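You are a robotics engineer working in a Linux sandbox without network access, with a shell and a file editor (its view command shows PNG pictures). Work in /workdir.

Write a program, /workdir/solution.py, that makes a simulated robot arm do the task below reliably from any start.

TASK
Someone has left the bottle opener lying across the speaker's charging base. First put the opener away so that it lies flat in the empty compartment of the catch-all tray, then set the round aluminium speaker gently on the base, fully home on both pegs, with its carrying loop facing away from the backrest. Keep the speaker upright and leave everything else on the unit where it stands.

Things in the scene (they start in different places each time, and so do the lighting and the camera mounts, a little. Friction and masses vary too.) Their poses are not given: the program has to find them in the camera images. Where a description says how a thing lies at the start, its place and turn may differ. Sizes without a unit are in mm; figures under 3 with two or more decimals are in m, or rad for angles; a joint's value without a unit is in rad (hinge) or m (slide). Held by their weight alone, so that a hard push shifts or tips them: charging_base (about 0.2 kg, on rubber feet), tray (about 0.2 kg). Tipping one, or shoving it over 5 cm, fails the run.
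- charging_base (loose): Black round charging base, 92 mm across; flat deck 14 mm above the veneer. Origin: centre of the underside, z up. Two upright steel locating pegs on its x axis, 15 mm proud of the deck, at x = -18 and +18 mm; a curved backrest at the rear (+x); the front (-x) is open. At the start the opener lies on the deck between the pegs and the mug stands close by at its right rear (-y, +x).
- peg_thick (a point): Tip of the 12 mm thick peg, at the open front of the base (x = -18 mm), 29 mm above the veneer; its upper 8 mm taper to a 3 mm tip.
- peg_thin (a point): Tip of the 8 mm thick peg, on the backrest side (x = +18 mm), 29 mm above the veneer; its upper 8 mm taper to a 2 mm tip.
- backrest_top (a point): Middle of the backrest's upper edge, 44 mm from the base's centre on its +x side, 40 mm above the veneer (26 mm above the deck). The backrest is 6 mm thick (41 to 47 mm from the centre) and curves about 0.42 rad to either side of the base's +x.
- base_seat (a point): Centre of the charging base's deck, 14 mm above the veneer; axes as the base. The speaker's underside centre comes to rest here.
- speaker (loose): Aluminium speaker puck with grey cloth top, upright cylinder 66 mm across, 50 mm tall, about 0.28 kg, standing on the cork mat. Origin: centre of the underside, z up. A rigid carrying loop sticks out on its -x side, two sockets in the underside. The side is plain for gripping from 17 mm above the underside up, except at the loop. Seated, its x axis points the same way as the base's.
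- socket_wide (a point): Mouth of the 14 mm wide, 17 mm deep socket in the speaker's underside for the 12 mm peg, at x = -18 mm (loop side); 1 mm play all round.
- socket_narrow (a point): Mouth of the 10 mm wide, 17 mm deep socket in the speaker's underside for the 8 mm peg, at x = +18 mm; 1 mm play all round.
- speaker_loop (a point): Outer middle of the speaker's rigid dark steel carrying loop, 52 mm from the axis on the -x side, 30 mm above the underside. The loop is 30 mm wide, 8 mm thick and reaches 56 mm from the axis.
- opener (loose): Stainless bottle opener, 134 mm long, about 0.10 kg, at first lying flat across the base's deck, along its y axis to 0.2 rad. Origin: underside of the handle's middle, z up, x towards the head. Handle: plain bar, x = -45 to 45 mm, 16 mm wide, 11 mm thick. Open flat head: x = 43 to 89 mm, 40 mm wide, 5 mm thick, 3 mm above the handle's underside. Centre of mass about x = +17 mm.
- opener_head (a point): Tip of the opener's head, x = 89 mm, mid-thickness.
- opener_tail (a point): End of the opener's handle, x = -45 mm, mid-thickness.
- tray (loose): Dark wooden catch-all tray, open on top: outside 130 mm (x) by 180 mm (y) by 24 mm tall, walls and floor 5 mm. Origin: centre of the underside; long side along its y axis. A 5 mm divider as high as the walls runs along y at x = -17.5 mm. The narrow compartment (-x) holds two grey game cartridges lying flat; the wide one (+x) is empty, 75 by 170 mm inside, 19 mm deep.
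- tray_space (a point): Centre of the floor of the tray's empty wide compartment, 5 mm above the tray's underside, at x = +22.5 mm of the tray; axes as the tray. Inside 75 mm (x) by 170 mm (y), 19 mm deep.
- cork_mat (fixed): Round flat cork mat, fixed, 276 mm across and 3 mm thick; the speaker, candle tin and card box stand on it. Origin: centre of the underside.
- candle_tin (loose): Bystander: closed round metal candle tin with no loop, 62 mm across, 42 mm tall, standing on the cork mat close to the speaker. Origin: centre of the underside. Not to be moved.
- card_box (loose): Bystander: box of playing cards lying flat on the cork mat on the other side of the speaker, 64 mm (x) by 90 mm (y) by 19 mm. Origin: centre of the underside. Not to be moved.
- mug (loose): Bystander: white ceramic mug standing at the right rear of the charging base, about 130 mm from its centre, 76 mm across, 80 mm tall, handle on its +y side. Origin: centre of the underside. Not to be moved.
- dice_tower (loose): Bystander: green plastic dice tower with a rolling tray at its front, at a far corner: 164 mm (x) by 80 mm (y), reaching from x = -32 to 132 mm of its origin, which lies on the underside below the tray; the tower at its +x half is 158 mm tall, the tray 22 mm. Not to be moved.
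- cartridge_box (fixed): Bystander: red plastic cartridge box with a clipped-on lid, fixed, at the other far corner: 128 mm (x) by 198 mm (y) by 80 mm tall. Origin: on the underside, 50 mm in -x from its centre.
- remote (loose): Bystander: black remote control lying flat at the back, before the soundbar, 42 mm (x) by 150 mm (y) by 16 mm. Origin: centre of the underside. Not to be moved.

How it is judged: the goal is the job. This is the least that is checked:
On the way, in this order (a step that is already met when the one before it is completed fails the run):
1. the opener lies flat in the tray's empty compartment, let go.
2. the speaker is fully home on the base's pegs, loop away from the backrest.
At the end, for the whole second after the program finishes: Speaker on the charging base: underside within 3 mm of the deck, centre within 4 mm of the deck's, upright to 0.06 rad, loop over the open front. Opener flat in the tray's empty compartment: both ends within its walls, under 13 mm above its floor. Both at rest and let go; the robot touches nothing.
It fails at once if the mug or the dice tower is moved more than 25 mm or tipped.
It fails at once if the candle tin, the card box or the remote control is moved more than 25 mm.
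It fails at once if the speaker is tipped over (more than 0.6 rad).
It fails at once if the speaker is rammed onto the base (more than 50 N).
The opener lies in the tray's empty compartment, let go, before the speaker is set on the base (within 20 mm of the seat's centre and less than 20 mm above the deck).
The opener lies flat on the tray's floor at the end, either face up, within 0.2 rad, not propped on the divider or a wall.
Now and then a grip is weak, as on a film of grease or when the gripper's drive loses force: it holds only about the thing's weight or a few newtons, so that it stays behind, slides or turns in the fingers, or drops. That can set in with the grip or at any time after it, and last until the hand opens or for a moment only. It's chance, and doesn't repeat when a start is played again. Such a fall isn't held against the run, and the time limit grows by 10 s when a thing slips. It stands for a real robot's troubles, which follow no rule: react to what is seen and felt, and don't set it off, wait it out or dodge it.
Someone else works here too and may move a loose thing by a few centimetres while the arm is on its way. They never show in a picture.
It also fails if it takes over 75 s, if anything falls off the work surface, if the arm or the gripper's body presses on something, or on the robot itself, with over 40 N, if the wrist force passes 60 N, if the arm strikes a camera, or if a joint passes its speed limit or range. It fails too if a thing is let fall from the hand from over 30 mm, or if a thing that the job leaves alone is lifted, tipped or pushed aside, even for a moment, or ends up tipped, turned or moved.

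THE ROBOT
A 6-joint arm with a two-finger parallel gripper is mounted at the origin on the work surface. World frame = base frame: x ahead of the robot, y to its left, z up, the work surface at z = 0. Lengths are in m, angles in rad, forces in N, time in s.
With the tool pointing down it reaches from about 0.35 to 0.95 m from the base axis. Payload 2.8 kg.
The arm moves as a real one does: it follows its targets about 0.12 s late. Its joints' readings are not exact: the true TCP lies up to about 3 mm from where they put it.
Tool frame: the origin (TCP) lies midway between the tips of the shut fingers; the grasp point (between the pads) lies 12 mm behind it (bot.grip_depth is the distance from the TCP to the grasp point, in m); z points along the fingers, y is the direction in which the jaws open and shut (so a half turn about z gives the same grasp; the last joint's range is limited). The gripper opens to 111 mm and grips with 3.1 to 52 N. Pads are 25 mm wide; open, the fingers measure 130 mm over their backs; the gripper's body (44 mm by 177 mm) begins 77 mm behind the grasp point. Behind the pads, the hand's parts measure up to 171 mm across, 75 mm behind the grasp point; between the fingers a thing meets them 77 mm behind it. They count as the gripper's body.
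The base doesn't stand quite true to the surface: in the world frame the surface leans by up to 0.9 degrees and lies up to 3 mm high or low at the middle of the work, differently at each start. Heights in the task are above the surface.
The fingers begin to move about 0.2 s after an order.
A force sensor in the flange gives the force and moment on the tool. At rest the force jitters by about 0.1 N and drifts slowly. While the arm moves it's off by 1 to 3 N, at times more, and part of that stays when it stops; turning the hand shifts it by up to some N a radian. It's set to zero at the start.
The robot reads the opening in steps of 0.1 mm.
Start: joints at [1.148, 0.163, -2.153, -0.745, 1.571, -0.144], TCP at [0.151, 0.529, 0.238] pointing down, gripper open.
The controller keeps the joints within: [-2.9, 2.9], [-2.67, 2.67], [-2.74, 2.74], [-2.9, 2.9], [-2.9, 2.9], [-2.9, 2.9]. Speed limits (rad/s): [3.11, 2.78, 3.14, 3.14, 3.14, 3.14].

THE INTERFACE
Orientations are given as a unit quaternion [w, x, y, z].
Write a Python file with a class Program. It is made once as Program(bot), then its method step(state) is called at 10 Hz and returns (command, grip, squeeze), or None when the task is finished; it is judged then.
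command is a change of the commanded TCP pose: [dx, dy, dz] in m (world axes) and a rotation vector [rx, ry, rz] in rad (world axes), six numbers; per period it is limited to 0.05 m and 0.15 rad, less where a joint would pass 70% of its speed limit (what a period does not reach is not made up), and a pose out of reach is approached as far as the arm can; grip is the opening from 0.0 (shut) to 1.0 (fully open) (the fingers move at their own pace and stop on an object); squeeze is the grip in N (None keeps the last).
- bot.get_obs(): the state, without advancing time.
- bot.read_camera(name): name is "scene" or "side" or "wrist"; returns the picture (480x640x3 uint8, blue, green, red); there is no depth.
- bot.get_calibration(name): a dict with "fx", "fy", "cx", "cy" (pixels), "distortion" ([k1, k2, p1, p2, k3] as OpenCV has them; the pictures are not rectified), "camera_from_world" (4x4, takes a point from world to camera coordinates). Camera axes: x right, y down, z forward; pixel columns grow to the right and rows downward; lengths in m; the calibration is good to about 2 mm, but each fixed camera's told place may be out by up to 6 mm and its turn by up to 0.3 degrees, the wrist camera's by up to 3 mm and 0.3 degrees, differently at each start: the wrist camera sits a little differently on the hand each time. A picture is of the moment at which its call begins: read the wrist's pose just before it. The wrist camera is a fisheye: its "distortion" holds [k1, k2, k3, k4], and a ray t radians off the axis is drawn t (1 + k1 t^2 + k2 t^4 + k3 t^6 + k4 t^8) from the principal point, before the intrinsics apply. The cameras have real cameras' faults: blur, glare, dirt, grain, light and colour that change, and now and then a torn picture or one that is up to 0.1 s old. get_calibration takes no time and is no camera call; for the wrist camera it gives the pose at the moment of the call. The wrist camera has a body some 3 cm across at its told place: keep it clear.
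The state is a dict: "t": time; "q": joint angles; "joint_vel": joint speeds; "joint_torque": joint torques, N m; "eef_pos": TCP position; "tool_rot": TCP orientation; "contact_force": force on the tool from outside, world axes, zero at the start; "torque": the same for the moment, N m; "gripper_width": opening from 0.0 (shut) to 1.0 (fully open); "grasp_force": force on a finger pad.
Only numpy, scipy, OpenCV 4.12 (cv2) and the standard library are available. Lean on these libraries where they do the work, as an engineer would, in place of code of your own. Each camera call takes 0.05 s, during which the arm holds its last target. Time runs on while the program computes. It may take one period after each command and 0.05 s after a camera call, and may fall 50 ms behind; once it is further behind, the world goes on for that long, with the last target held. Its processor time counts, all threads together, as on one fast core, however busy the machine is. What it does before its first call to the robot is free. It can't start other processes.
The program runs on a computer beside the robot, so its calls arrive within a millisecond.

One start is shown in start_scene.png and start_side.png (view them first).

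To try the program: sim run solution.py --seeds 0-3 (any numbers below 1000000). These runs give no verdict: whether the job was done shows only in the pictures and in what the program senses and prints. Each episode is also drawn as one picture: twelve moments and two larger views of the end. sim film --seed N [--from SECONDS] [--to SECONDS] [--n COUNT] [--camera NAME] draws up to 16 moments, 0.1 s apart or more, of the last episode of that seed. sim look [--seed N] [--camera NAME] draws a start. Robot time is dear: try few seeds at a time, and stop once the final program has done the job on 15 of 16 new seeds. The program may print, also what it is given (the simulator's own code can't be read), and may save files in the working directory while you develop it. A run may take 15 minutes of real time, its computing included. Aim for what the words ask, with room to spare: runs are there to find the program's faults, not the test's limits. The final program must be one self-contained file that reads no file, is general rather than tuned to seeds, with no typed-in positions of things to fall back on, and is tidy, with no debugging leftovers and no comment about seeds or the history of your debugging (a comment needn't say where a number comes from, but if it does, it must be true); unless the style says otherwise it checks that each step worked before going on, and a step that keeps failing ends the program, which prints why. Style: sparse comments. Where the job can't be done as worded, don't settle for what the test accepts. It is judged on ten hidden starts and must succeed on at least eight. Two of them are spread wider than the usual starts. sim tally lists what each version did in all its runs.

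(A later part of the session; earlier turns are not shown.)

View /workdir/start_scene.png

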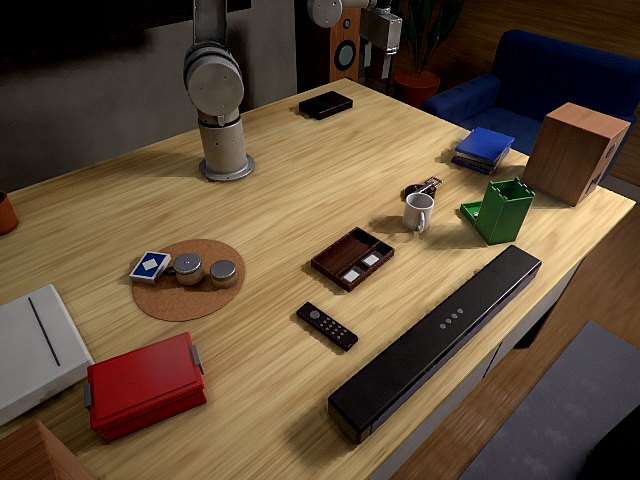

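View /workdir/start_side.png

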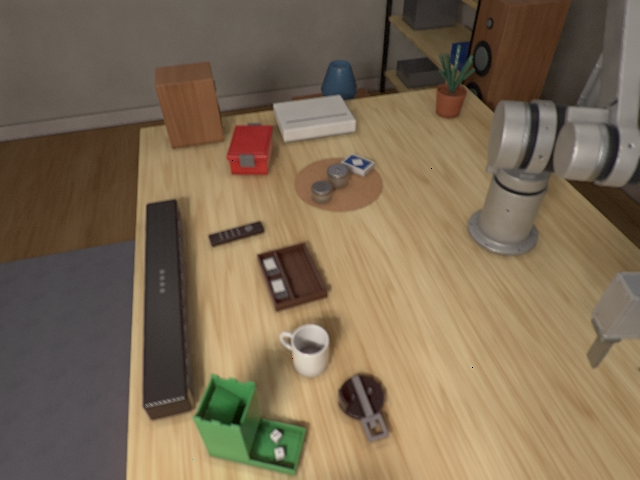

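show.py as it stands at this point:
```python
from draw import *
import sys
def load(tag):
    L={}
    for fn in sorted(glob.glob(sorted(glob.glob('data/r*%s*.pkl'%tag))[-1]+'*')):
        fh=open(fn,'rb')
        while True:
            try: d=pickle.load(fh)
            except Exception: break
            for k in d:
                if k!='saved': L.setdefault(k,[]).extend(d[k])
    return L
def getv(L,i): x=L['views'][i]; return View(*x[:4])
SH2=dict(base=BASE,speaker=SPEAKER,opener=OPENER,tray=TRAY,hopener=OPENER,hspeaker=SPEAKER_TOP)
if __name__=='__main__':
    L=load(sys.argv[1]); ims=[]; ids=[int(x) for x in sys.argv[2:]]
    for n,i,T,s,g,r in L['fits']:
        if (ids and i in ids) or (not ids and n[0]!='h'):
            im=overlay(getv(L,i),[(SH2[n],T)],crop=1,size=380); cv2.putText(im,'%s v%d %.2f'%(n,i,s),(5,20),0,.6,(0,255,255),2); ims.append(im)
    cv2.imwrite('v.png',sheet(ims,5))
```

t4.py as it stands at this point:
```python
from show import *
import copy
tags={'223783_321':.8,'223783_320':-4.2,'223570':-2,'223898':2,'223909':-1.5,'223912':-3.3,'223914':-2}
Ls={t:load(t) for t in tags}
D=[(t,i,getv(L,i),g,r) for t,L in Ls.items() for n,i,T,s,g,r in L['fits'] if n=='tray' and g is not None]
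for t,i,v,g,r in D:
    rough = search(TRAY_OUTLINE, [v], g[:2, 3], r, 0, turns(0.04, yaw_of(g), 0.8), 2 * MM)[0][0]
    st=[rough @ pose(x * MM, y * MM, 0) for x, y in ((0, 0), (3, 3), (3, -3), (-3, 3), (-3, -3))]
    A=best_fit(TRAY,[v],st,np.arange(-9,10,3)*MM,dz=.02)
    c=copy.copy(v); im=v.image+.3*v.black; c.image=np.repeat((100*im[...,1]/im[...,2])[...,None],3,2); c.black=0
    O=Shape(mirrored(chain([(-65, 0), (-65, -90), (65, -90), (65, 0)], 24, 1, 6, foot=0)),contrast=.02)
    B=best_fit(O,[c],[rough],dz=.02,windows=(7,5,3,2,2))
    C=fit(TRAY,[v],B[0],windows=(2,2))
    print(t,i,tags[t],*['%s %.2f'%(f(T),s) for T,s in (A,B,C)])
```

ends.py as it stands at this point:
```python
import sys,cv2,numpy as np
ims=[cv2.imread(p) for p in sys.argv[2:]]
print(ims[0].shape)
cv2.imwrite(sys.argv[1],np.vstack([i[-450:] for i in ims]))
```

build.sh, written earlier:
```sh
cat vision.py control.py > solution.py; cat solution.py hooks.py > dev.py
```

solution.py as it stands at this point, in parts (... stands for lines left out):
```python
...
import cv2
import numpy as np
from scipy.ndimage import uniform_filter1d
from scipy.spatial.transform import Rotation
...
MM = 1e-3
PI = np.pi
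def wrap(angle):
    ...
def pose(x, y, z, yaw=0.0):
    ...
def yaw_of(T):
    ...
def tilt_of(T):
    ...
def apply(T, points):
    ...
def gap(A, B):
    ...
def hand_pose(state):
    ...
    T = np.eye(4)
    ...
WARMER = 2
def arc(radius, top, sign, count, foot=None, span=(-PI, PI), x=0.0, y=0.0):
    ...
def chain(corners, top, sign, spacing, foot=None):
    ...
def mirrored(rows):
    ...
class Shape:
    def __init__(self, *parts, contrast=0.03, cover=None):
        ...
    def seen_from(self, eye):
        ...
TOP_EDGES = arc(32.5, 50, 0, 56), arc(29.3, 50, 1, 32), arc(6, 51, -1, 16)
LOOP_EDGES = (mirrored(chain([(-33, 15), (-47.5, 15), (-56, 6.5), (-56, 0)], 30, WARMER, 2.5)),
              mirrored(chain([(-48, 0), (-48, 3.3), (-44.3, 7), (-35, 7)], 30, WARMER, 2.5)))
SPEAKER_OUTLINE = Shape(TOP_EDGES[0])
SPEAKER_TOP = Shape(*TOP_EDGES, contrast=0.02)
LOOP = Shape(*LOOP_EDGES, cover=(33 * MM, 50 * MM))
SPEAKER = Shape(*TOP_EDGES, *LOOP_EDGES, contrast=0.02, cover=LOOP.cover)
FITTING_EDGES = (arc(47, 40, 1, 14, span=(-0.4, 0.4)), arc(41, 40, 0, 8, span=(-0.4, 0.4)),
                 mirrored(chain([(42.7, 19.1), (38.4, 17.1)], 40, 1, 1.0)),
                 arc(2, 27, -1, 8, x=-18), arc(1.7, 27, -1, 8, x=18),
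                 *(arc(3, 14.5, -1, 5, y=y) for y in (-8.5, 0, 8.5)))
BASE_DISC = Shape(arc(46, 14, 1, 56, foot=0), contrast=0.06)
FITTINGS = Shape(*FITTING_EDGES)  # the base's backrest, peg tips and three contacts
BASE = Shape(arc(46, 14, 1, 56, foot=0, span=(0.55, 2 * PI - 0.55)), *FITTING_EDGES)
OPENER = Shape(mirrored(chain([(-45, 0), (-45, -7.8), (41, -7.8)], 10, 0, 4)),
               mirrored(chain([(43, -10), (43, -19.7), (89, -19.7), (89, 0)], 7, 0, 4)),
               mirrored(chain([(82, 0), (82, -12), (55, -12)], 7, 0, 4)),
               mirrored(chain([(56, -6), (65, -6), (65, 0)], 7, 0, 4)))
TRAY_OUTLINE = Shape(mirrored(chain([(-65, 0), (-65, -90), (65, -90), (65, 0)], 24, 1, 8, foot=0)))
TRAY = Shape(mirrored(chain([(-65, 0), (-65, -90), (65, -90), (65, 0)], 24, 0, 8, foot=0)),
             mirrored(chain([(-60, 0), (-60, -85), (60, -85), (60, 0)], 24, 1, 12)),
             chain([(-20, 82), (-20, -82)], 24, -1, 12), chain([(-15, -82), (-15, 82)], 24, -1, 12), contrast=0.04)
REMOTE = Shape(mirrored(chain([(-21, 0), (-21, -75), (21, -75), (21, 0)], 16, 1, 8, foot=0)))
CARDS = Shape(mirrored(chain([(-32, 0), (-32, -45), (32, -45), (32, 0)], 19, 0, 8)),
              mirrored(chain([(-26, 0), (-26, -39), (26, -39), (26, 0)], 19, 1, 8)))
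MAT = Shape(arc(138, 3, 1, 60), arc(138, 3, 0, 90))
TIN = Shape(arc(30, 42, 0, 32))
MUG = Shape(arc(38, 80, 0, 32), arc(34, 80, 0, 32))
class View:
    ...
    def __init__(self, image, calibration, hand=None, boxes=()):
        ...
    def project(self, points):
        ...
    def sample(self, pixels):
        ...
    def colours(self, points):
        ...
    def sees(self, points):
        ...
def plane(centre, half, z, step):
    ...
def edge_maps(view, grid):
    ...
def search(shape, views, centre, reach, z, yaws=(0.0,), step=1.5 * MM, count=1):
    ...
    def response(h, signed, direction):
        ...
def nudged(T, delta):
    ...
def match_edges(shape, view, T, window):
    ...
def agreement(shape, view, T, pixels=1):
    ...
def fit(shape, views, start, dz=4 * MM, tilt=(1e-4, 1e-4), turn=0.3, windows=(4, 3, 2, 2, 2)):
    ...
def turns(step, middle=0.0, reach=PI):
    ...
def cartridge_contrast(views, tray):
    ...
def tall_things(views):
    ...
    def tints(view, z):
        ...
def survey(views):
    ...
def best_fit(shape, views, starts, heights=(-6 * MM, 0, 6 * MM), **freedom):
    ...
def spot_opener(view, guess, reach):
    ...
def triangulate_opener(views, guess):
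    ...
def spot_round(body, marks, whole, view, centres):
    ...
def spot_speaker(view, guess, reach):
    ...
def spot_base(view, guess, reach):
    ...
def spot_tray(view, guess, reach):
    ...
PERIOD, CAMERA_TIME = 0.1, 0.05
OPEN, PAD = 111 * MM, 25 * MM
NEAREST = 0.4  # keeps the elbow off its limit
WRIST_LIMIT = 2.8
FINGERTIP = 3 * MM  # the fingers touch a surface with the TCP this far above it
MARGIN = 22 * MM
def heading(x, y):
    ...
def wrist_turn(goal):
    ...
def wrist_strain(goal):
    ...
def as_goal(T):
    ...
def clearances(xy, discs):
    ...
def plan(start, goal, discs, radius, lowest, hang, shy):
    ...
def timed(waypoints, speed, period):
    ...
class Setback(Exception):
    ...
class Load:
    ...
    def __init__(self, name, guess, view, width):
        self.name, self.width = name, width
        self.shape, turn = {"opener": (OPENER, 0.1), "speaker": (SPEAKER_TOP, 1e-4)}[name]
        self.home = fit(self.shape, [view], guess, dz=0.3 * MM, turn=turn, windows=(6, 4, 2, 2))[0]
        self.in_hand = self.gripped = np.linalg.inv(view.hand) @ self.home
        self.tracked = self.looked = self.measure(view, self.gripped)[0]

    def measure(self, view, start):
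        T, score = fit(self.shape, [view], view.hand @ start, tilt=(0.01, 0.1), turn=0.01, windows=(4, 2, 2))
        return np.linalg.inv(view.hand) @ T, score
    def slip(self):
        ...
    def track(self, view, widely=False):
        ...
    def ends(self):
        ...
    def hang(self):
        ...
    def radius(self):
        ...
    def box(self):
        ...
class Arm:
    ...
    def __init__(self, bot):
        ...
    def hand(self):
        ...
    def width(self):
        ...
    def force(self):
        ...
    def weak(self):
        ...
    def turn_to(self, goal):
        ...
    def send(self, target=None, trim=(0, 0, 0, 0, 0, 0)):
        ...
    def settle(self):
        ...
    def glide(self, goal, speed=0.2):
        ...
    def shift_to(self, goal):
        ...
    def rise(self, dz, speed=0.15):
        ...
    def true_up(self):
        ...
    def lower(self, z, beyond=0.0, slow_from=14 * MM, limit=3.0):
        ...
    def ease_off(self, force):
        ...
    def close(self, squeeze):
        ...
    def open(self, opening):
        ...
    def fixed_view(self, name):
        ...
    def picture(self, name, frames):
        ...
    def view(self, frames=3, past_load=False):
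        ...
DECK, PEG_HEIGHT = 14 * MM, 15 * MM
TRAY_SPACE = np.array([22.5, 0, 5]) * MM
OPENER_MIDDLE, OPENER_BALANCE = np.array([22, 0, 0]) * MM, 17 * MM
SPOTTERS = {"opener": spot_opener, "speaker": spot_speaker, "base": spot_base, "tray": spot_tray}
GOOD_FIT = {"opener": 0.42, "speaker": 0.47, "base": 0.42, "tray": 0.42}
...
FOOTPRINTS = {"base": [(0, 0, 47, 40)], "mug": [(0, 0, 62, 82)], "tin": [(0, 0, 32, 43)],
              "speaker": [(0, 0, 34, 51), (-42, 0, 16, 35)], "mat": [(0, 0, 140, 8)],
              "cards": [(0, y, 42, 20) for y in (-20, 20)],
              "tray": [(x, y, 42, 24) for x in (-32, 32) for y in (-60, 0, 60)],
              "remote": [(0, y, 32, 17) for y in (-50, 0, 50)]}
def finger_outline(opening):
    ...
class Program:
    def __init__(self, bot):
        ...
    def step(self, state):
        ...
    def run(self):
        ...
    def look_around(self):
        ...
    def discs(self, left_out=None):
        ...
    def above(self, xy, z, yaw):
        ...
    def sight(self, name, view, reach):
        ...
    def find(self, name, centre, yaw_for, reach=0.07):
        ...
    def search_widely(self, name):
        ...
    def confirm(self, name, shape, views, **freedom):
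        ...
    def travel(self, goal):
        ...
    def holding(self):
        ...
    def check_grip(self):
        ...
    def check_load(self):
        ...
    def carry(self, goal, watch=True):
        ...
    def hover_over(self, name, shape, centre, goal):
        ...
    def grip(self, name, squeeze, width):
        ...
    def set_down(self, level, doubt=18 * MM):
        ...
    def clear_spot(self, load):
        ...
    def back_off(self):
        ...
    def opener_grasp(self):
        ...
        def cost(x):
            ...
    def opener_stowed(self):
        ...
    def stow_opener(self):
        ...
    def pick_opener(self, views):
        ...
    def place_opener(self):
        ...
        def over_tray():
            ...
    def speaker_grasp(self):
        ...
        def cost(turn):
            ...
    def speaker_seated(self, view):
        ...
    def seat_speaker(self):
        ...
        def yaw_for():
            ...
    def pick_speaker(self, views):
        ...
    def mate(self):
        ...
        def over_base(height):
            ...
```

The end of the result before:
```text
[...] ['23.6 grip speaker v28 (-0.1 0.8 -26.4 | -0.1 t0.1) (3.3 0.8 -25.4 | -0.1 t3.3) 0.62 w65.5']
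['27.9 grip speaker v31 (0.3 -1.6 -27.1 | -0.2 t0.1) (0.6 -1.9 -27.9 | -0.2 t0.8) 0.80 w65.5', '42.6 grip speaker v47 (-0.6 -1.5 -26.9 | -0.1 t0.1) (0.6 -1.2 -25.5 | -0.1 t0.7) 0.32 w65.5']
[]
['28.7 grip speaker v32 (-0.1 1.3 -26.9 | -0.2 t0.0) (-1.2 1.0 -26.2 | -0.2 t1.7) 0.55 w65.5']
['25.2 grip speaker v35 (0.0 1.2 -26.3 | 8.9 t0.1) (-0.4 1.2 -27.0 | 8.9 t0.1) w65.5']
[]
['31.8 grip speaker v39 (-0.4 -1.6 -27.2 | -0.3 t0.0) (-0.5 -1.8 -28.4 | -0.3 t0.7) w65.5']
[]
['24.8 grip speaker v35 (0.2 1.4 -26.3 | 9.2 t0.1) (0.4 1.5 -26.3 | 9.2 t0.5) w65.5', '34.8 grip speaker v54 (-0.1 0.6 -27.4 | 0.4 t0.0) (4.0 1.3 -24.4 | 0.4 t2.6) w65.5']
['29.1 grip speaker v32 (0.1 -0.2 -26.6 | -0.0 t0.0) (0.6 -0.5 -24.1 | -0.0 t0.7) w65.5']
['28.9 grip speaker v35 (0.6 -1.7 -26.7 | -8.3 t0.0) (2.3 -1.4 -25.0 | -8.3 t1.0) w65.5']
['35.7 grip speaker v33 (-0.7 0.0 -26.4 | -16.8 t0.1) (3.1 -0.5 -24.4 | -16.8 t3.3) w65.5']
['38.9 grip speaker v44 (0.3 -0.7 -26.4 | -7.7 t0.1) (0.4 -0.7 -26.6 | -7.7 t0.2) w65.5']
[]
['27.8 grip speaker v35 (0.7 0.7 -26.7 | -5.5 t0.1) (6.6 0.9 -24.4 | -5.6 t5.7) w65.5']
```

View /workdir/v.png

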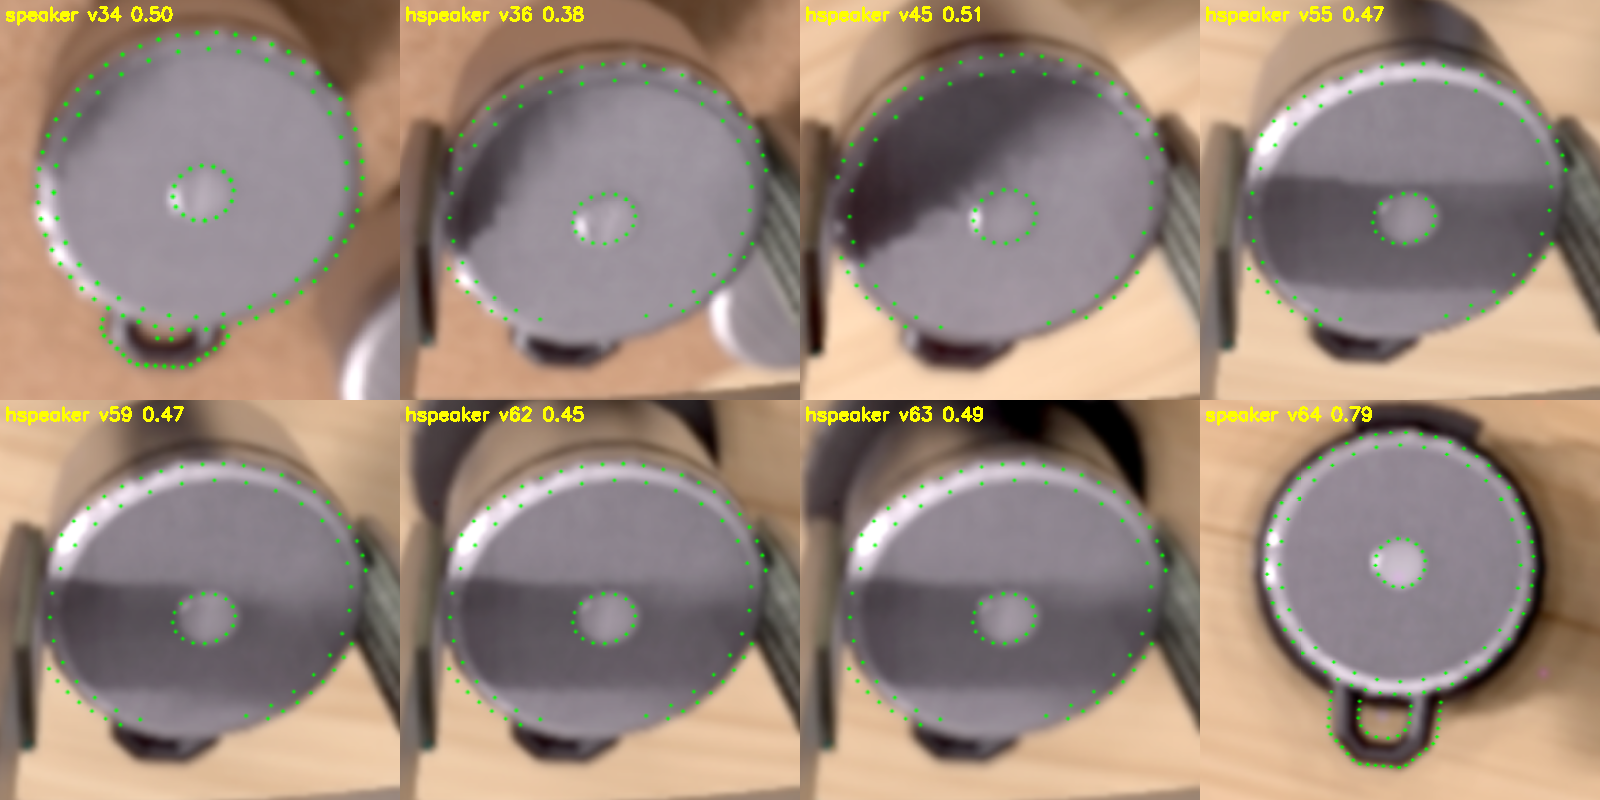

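```bash
cd /workdir && cat > t4.py <<'E'
from show import *
import os, solution as S
for fn in sorted(glob.glob('data/r*.pkl')):
    tag=os.path.basename(fn)[1:-4]; L=load(tag)
    if not any('grip speaker' in e for e in L.get('ev',[])): continue
    gv=[int(e.split()[3][1:]) for e in L['ev'] if 'grip speaker' in e]
    for k,g0 in enumerate(gv):
        guess=[T for n,i,T,*_ in L['fits'] if n=='speaker' and i<g0][-1]
        ids=[i for n,i,*_ in L['fits'] if n=='hspeaker' and i>g0 and (k+1==len(gv) or i<gv[k+1])]
        if not ids: continue
        V={i:S.View(*L['views'][i][:4]) for i in ids+[g0]}
        out=[]
        for var in 'ABC':
            ld=S.Load('speaker',guess,V[g0],.066)
            if var=='A': fs=ld.measure(V[g0],ld.gripped)[1]; ls=S.fit(ld.shape,[V[g0]],ld.home,turn=.01,windows=(4,2,2))[1]
            if var=='B': ld.tracked=ld.looked=ld.gripped
            if var=='C': ld.tracked=ld.looked=np.linalg.inv(V[g0].hand)@S.fit(ld.shape,[V[g0]],ld.home,turn=.01,windows=(4,2,2))[0]
            sl=[];tu=[];ok=[];sc=[]
            for i in ids:
                ok.append(ld.track(V[i],i in(ids[0],*ids[-3:]))); a,b=ld.slip(); sl.append(a*1e3); tu.append(b); sc.append(S.agreement(ld.shape,V[i],V[i].hand@ld.tracked))
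            out.append('%s lost%d turn%d slid%d/%.1f end%.1f min%.2f'%(var,len(ok)-sum(ok),sum(t>.05 for t in tu),sum(s>.1 for s in sl),max(sl),sl[-1],min(sc)))
        print(tag,len(ids),'%.2f/%.2f'%(fs,ls),' | '.join(out))
E
python3 t4.py
```

```text
223570_34065 35 0.58/0.55 A lost0 turn0 slid0/0.0 end0.0 min0.35 | B lost0 turn0 slid0/0.0 end0.0 min0.36 | C lost0 turn0 slid0/0.0 end0.0 min0.35
223898_325527 19 0.71/0.67 A lost0 turn6 slid6/2.6 end0.0 min0.51 | B lost0 turn0 slid0/0.0 end0.0 min0.54 | C lost0 turn0 slid0/0.0 end0.0 min0.56
223909_323049 32 0.61/0.59 A lost0 turn0 slid0/0.0 end0.0 min0.53 | B lost0 turn0 slid0/0.0 end0.0 min0.56 | C lost0 turn0 slid0/0.0 end0.0 min0.56
223912_334842 26 0.59/0.60 A lost0 turn0 slid3/3.0 end0.0 min0.38 | B lost0 turn0 slid3/1.5 end0.0 min0.41 | C lost0 turn0 slid3/1.5 end0.0 min0.37
223914_337492 23 0.83/0.83 A lost0 turn0 slid0/0.0 end0.0 min0.54 | B lost0 turn0 slid0/0.0 end0.0 min0.52 | C lost0 turn0 slid0/0.0 end0.0 min0.54
224131_335780 18 0.68/0.65 A lost0 turn0 slid0/0.0 end0.0 min0.59 | B lost0 turn0 slid0/0.0 end0.0 min0.56 | C lost0 turn0 slid0/0.0 end0.0 min0.60
224132_348716 13 0.80/0.81 A lost0 turn0 slid2/3.0 end3.0 min0.38 | B lost0 turn0 slid0/0.0 end0.0 min0.39 | C lost0 turn0 slid0/0.0 end0.0 min0.35
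224132_348716 23 0.41/0.41 A lost0 turn0 slid4/1.5 end0.0 min0.39 | B lost0 turn0 slid2/1.5 end0.0 min0.39 | C lost0 turn0 slid0/0.0 end0.0 min0.36
224134_359207 33 0.57/0.51 A lost0 turn0 slid0/0.0 end0.0 min0.46 | B lost0 turn0 slid2/1.5 end0.0 min0.45 | C lost0 turn0 slid1/1.5 end0.0 min0.46
224455_300992 73 0.62/0.63 A lost0 turn0 slid48/6.0 end6.0 min0.43 | B lost0 turn0 slid48/6.0 end6.0 min0.43 | C lost0 turn0 slid48/6.0 end6.0 min0.43
224622_348716 29 0.82/0.80 A lost0 turn0 slid3/3.0 end0.0 min0.32 | B lost0 turn0 slid1/1.5 end0.0 min0.37 | C lost0 turn0 slid2/3.0 end0.0 min0.32
224924_300992 15 0.59/0.62 A lost2 turn0 slid3/6.0 end6.0 min0.07 | B lost2 turn0 slid3/4.5 end4.5 min0.07 | C lost2 turn0 slid3/6.0 end6.0 min0.07
224924_300992 16 0.47/0.46 A lost0 turn0 slid0/0.0 end0.0 min0.49 | B lost0 turn0 slid0/0.0 end0.0 min0.50 | C lost0 turn0 slid0/0.0 end0.0 min0.50
224931_314730 27 0.61/0.60 A lost0 turn0 slid1/3.0 end3.0 min0.42 | B lost0 turn0 slid0/0.0 end0.0 min0.34 | C lost0 turn0 slid1/3.0 end3.0 min0.41
225090_305483 34 0.65/0.67 A lost0 turn0 slid0/0.0 end0.0 min0.36 | B lost0 turn0 slid0/0.0 end0.0 min0.38 | C lost0 turn0 slid0/0.0 end0.0 min0.37
225090_320813 17 0.54/0.50 A lost0 turn0 slid0/0.0 end0.0 min0.45 | B lost0 turn0 slid0/0.0 end0.0 min0.46 | C lost0 turn0 slid0/0.0 end0.0 min0.46
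225090_334842 26 0.52/0.51 A lost0 turn0 slid0/0.0 end0.0 min0.47 | B lost0 turn0 slid0/0.0 end0.0 min0.47 | C lost0 turn0 slid0/0.0 end0.0 min0.46
226253_308640 26 0.42/0.39 A lost0 turn2 slid12/8.3 end1.5 min0.33 | B lost0 turn3 slid3/2.2 end0.0 min0.35 | C lost0 turn0 slid0/0.0 end0.0 min0.30
```

```bash
cd /workdir && python3 - <<'E'
c=open('control.py').read()
c=c.replace('''        self.tracked = self.looked = self.measure(view, self.gripped)[0]

    def measure(self, view, start):
        T, score = fit(self.shape, [view], view.hand @ start, tilt=(0.01, 0.1), turn=0.01, windows=(4, 2, 2))
''','''        level, level_score = self.measure(view, self.gripped, pitch=1e-4)
        free, free_score = self.measure(view, self.gripped)
        self.tracked = self.looked = level if name == "speaker" and level_score > 0.75 * free_score else free

    def measure(self, view, start, pitch=0.1):
        T, score = fit(self.shape, [view], view.hand @ start, tilt=(0.01, pitch), turn=0.01, windows=(4, 2, 2))
''')
open('control.py','w').write(c)
E
sh build.sh; awk 'length>120' solution.py; sed -i "s/for var in 'ABC'/for var in 'A'/" t4.py; python3 t4.py; sim run solution.py --seeds 200-203 2>&1 | tail -40;  python3 ends.py e1.png $(ls pics/film_*_20[0-3].png)
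```

View /workdir/e1.png

```text
223570_34065 35 0.58/0.55 A lost0 turn0 slid0/0.0 end0.0 min0.36
223898_325527 19 0.71/0.67 A lost0 turn0 slid0/0.0 end0.0 min0.53
223909_323049 32 0.61/0.59 A lost0 turn0 slid0/0.0 end0.0 min0.56
223912_334842 26 0.59/0.60 A lost0 turn0 slid2/1.5 end0.0 min0.34
223914_337492 23 0.83/0.83 A lost0 turn0 slid0/0.0 end0.0 min0.54
224131_335780 18 0.68/0.65 A lost0 turn0 slid0/0.0 end0.0 min0.59
224132_348716 13 0.80/0.81 A lost0 turn0 slid0/0.0 end0.0 min0.35
224132_348716 23 0.41/0.41 A lost0 turn0 slid3/1.5 end0.0 min0.34
224134_359207 33 0.57/0.51 A lost0 turn0 slid0/0.0 end0.0 min0.47
224455_300992 73 0.62/0.63 A lost0 turn0 slid48/6.0 end6.0 min0.43
224622_348716 29 0.82/0.80 A lost0 turn0 slid2/3.0 end0.0 min0.34
224924_300992 15 0.59/0.62 A lost2 turn0 slid3/6.0 end6.0 min0.07
224924_300992 16 0.47/0.46 A lost0 turn0 slid0/0.0 end0.0 min0.49
224931_314730 27 0.61/0.60 A lost0 turn0 slid1/3.0 end3.0 min0.42
225090_305483 34 0.65/0.67 A lost0 turn0 slid0/0.0 end0.0 min0.37
225090_320813 17 0.54/0.50 A lost0 turn0 slid0/0.0 end0.0 min0.47
225090_334842 26 0.52/0.51 A lost0 turn0 slid0/0.0 end0.0 min0.48
226253_308640 26 0.42/0.39 A lost0 turn0 slid0/0.0 end0.0 min0.31
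seed 200: ran (45.47 s, 1.37 s of it while the program computed)
  peaks (forces smoothed over 0.04 s; joint_speed as a share of its limit): {'wrist_N': 11.0, 'joint_speed': 0.36}
  printed:
    10.6 s: the opener has slipped
    Done: the opener is in the tray and the speaker is on its base.
seed 201: ran (38.13 s, 1.58 s of it while the program computed)
  peaks (forces smoothed over 0.04 s; joint_speed as a share of its limit): {'wrist_N': 23.81, 'joint_speed': 0.36}
  printed:
    Done: the opener is in the tray and the speaker is on its base.
seed 202: ran (39.12 s, 1.32 s of it while the program computed)
  peaks (forces smoothed over 0.04 s; joint_speed as a share of its limit): {'wrist_N': 23.12, 'joint_speed': 0.42}
  printed:
    Done: the opener is in the tray and the speaker is on its base.
seed 203: ran (41.58 s, 1.68 s of it while the program computed)
  peaks (forces smoothed over 0.04 s; joint_speed as a share of its limit): {'wrist_N': 20.34, 'joint_speed': 0.52}; upsets: ['tray was moved 23 mm at 11.7 s']
  printed:
    Done: the opener is in the tray and the speaker is on its base.
seed 200 drawn, picture: /workdir/pics/film_56_200.png
seed 201 drawn, picture: /workdir/pics/film_56_201.png
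seed 202 drawn, picture: /workdir/pics/film_56_202.png
seed 203 drawn, picture: /workdir/pics/film_56_203.png
4 run
(1125, 1200, 3)
```

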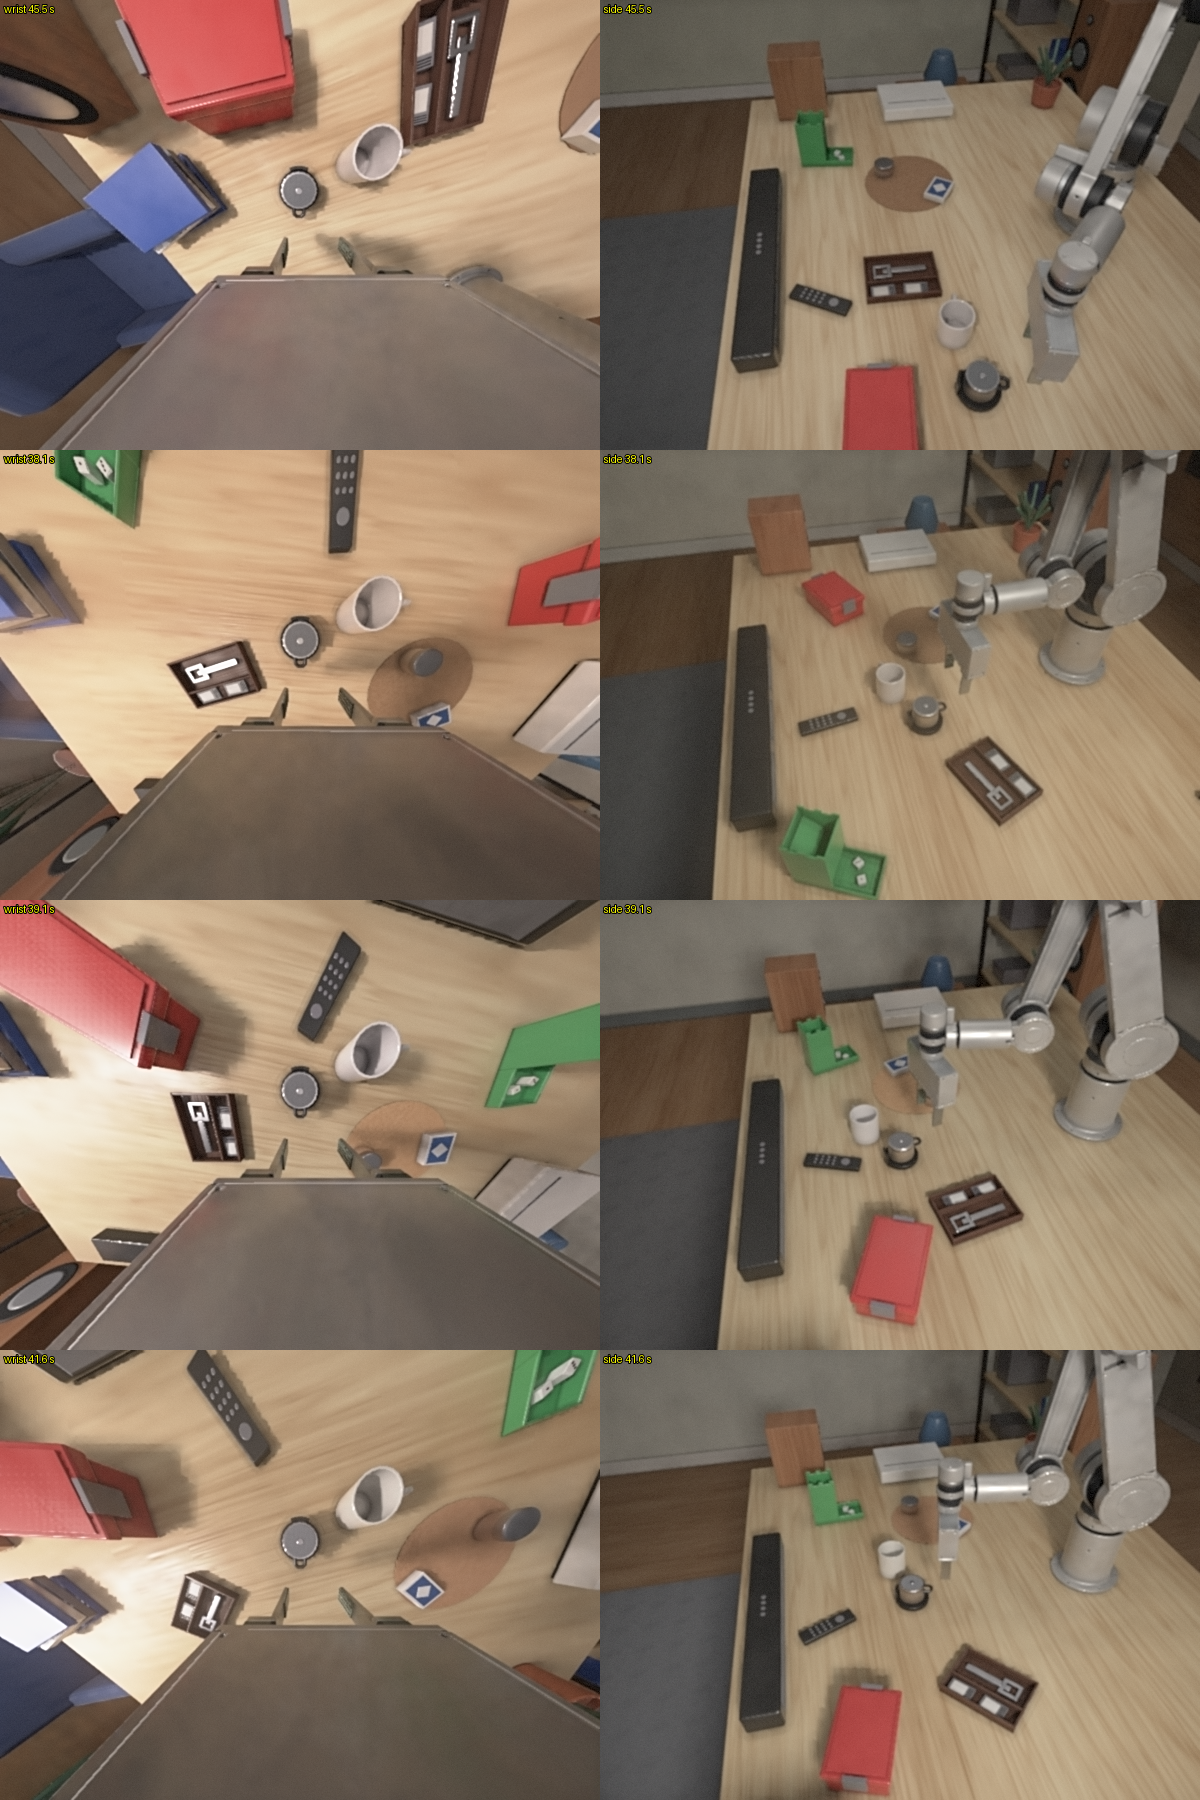

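```bash
cd /workdir && sim film --seed 200 --from 8.6 --to 11.6 --n 12 --camera wrist; sim run solution.py --seeds 204-207 2>&1 | tail -40;  python3 ends.py e1.png $(ls pics/film_*_20[4-7].png); cp $(ls -t pics/*200*.png | head -1) f.png
```

View /workdir/f.png

View /workdir/e1.png

```text
picture: /workdir/pics/part_0_200.png
seed 204: ran (42.58 s, 1.58 s of it while the program computed)
  peaks (forces smoothed over 0.04 s; joint_speed as a share of its limit): {'wrist_N': 22.13, 'joint_speed': 0.49}
  printed:
    Done: the opener is in the tray and the speaker is on its base.
seed 205: ran (40.75 s, 1.3 s of it while the program computed)
  peaks (forces smoothed over 0.04 s; joint_speed as a share of its limit): {'wrist_N': 21.78, 'joint_speed': 0.51}; upsets: ['tray was moved 21 mm at 11.2 s']
  printed:
    Done: the opener is in the tray and the speaker is on its base.
seed 206: ran (42.78 s, 1.07 s of it while the program computed)
  peaks (forces smoothed over 0.04 s; joint_speed as a share of its limit): {'wrist_N': 16.93, 'joint_speed': 0.48}; upsets: ['tray was moved 22 mm at 12.0 s']
  printed:
    Done: the opener is in the tray and the speaker is on its base.
seed 207: ran (40.48 s, 1.32 s of it while the program computed)
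  peaks (forces smoothed over 0.04 s; joint_speed as a share of its limit): {'wrist_N': 12.4, 'joint_speed': 0.51}; upsets: ['tray was moved 16 mm at 1.0 s']
  printed:
    Done: the opener is in the tray and the speaker is on its base.
seed 204 drawn, picture: /workdir/pics/film_60_204.png
seed 205 drawn, picture: /workdir/pics/film_60_205.png
seed 206 drawn, picture: /workdir/pics/film_60_206.png
seed 207 drawn, picture: /workdir/pics/film_60_207.png
4 run
(1125, 1200, 3)
```

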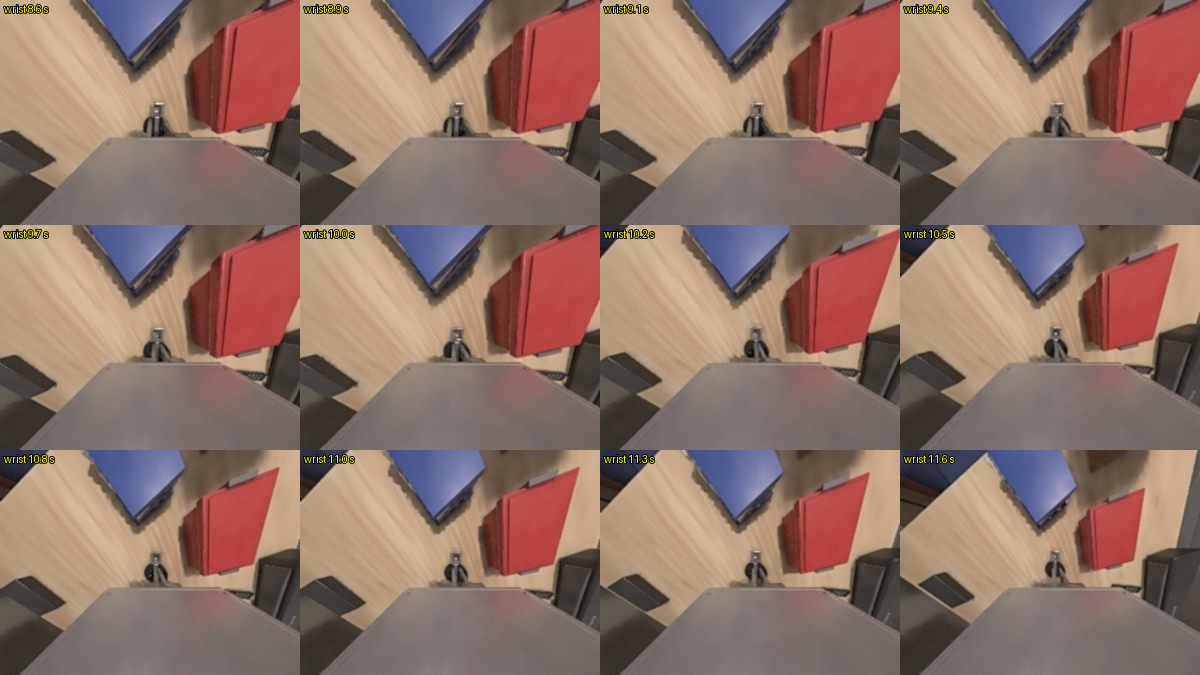

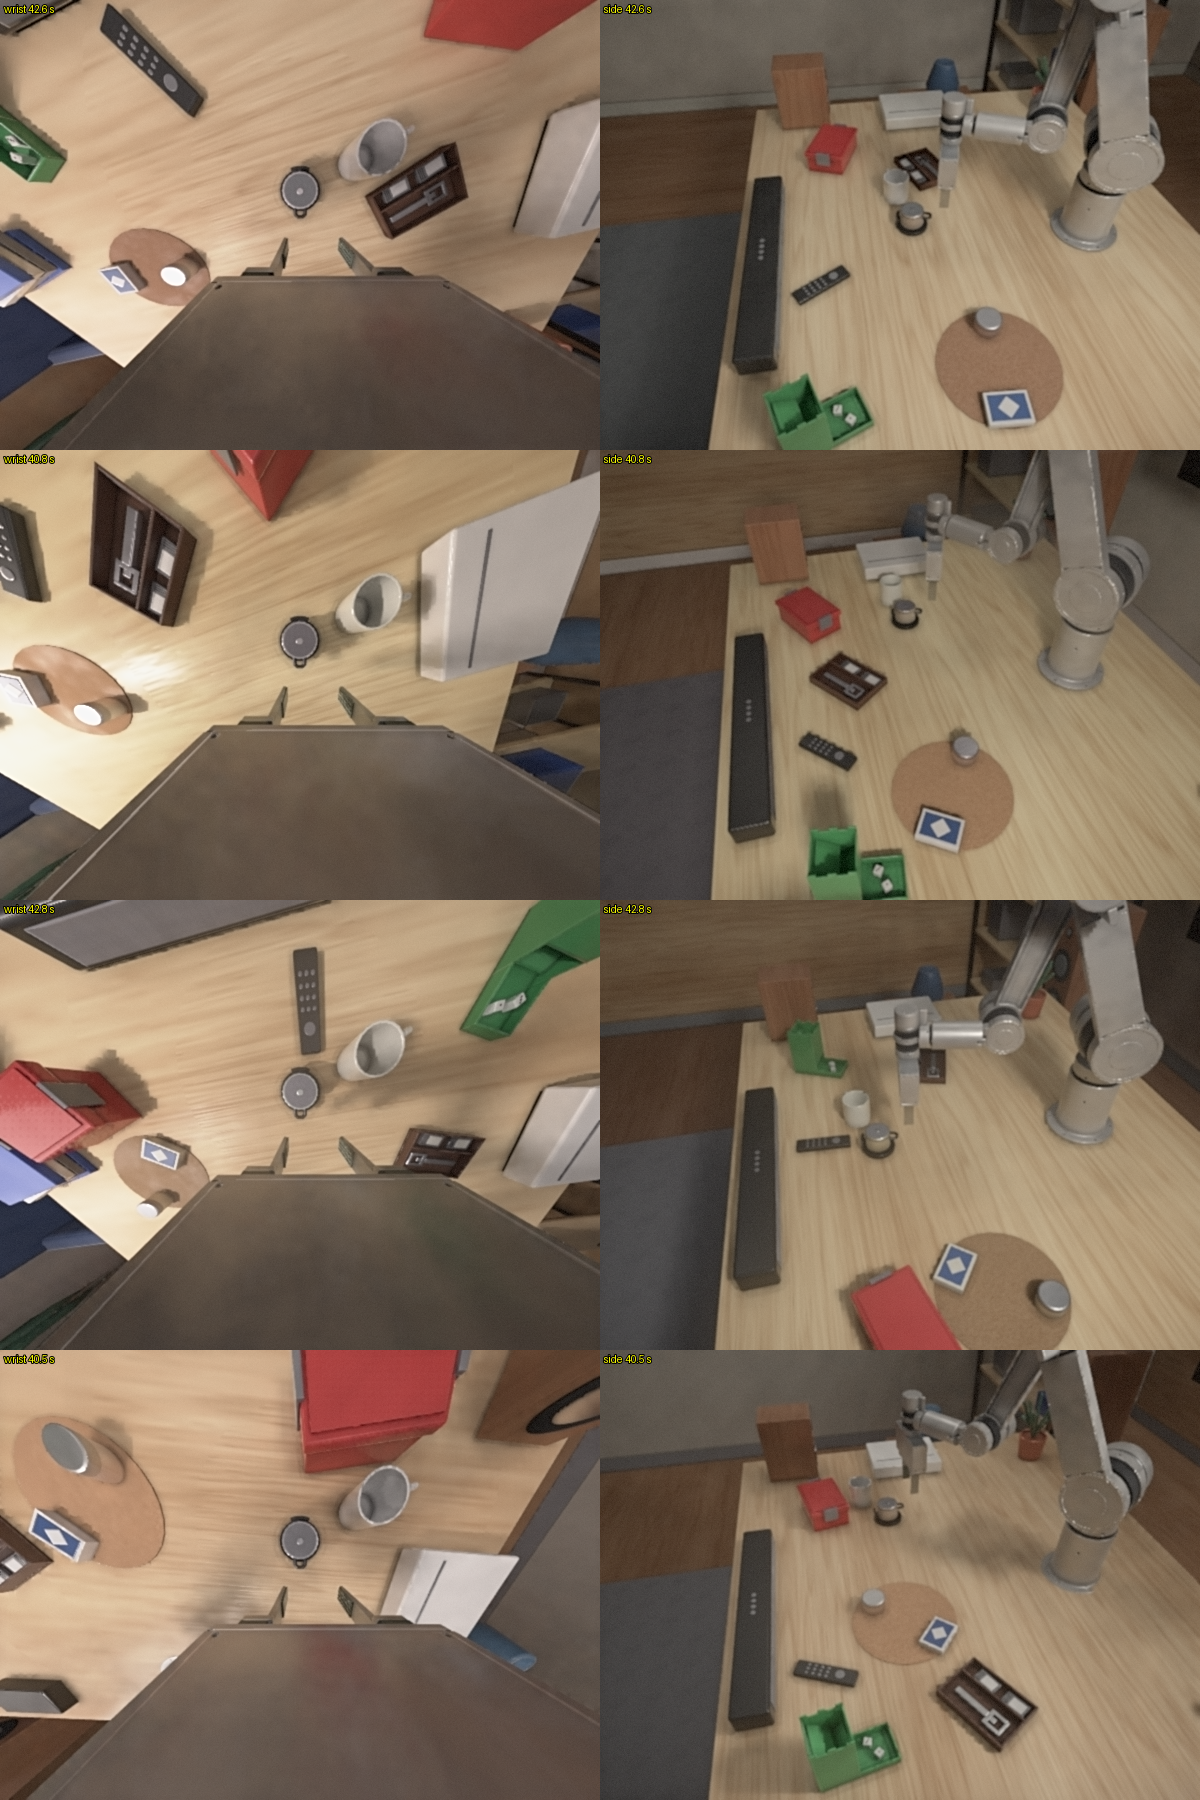

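```bash
cd /workdir && sim run solution.py --seeds 208-211 2>&1 | tail -40;  python3 ends.py e1.png $(ls pics/film_*_2{08,09,10,11}.png)
```

View /workdir/e1.png

```text
seed 208: ran (80.62 s, 1.92 s of it while the program computed)
  peaks (forces smoothed over 0.04 s; joint_speed as a share of its limit): {'wrist_N': 41.65, 'joint_speed': 0.37}
  printed:
    14.5 s: the tray can't be made out
    29.8 s: the tray can't be made out
    44.4 s: the tray can't be made out
    59.4 s: the tray can't be made out
    73.4 s: the tray can't be made out
    Giving up: five tries to put the opener away failed.
seed 209: ran (43.13 s, 1.73 s of it while the program computed)
  peaks (forces smoothed over 0.04 s; joint_speed as a share of its limit): {'wrist_N': 6.87, 'joint_speed': 0.51}
  printed:
    Done: the opener is in the tray and the speaker is on its base.
seed 210: ran (41.23 s, 1.02 s of it while the program computed)
  peaks (forces smoothed over 0.04 s; joint_speed as a share of its limit): {'wrist_N': 10.91, 'joint_speed': 0.51}; upsets: ['tray was moved 23 mm at 12.0 s']
  printed:
    Done: the opener is in the tray and the speaker is on its base.
seed 211: ran (50.87 s, 1.57 s of it while the program computed)
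  peaks (forces smoothed over 0.04 s; joint_speed as a share of its limit): {'wrist_N': 14.14, 'joint_speed': 0.45}; upsets: ['tray was moved 22 mm at 13.9 s']
  printed:
    Done: the opener is in the tray and the speaker is on its base.
seed 208 drawn, picture: /workdir/pics/film_64_208.png
seed 209 drawn, picture: /workdir/pics/film_64_209.png
seed 210 drawn, picture: /workdir/pics/film_64_210.png
seed 211 drawn, picture: /workdir/pics/film_64_211.png
4 run
(1125, 1200, 3)
```

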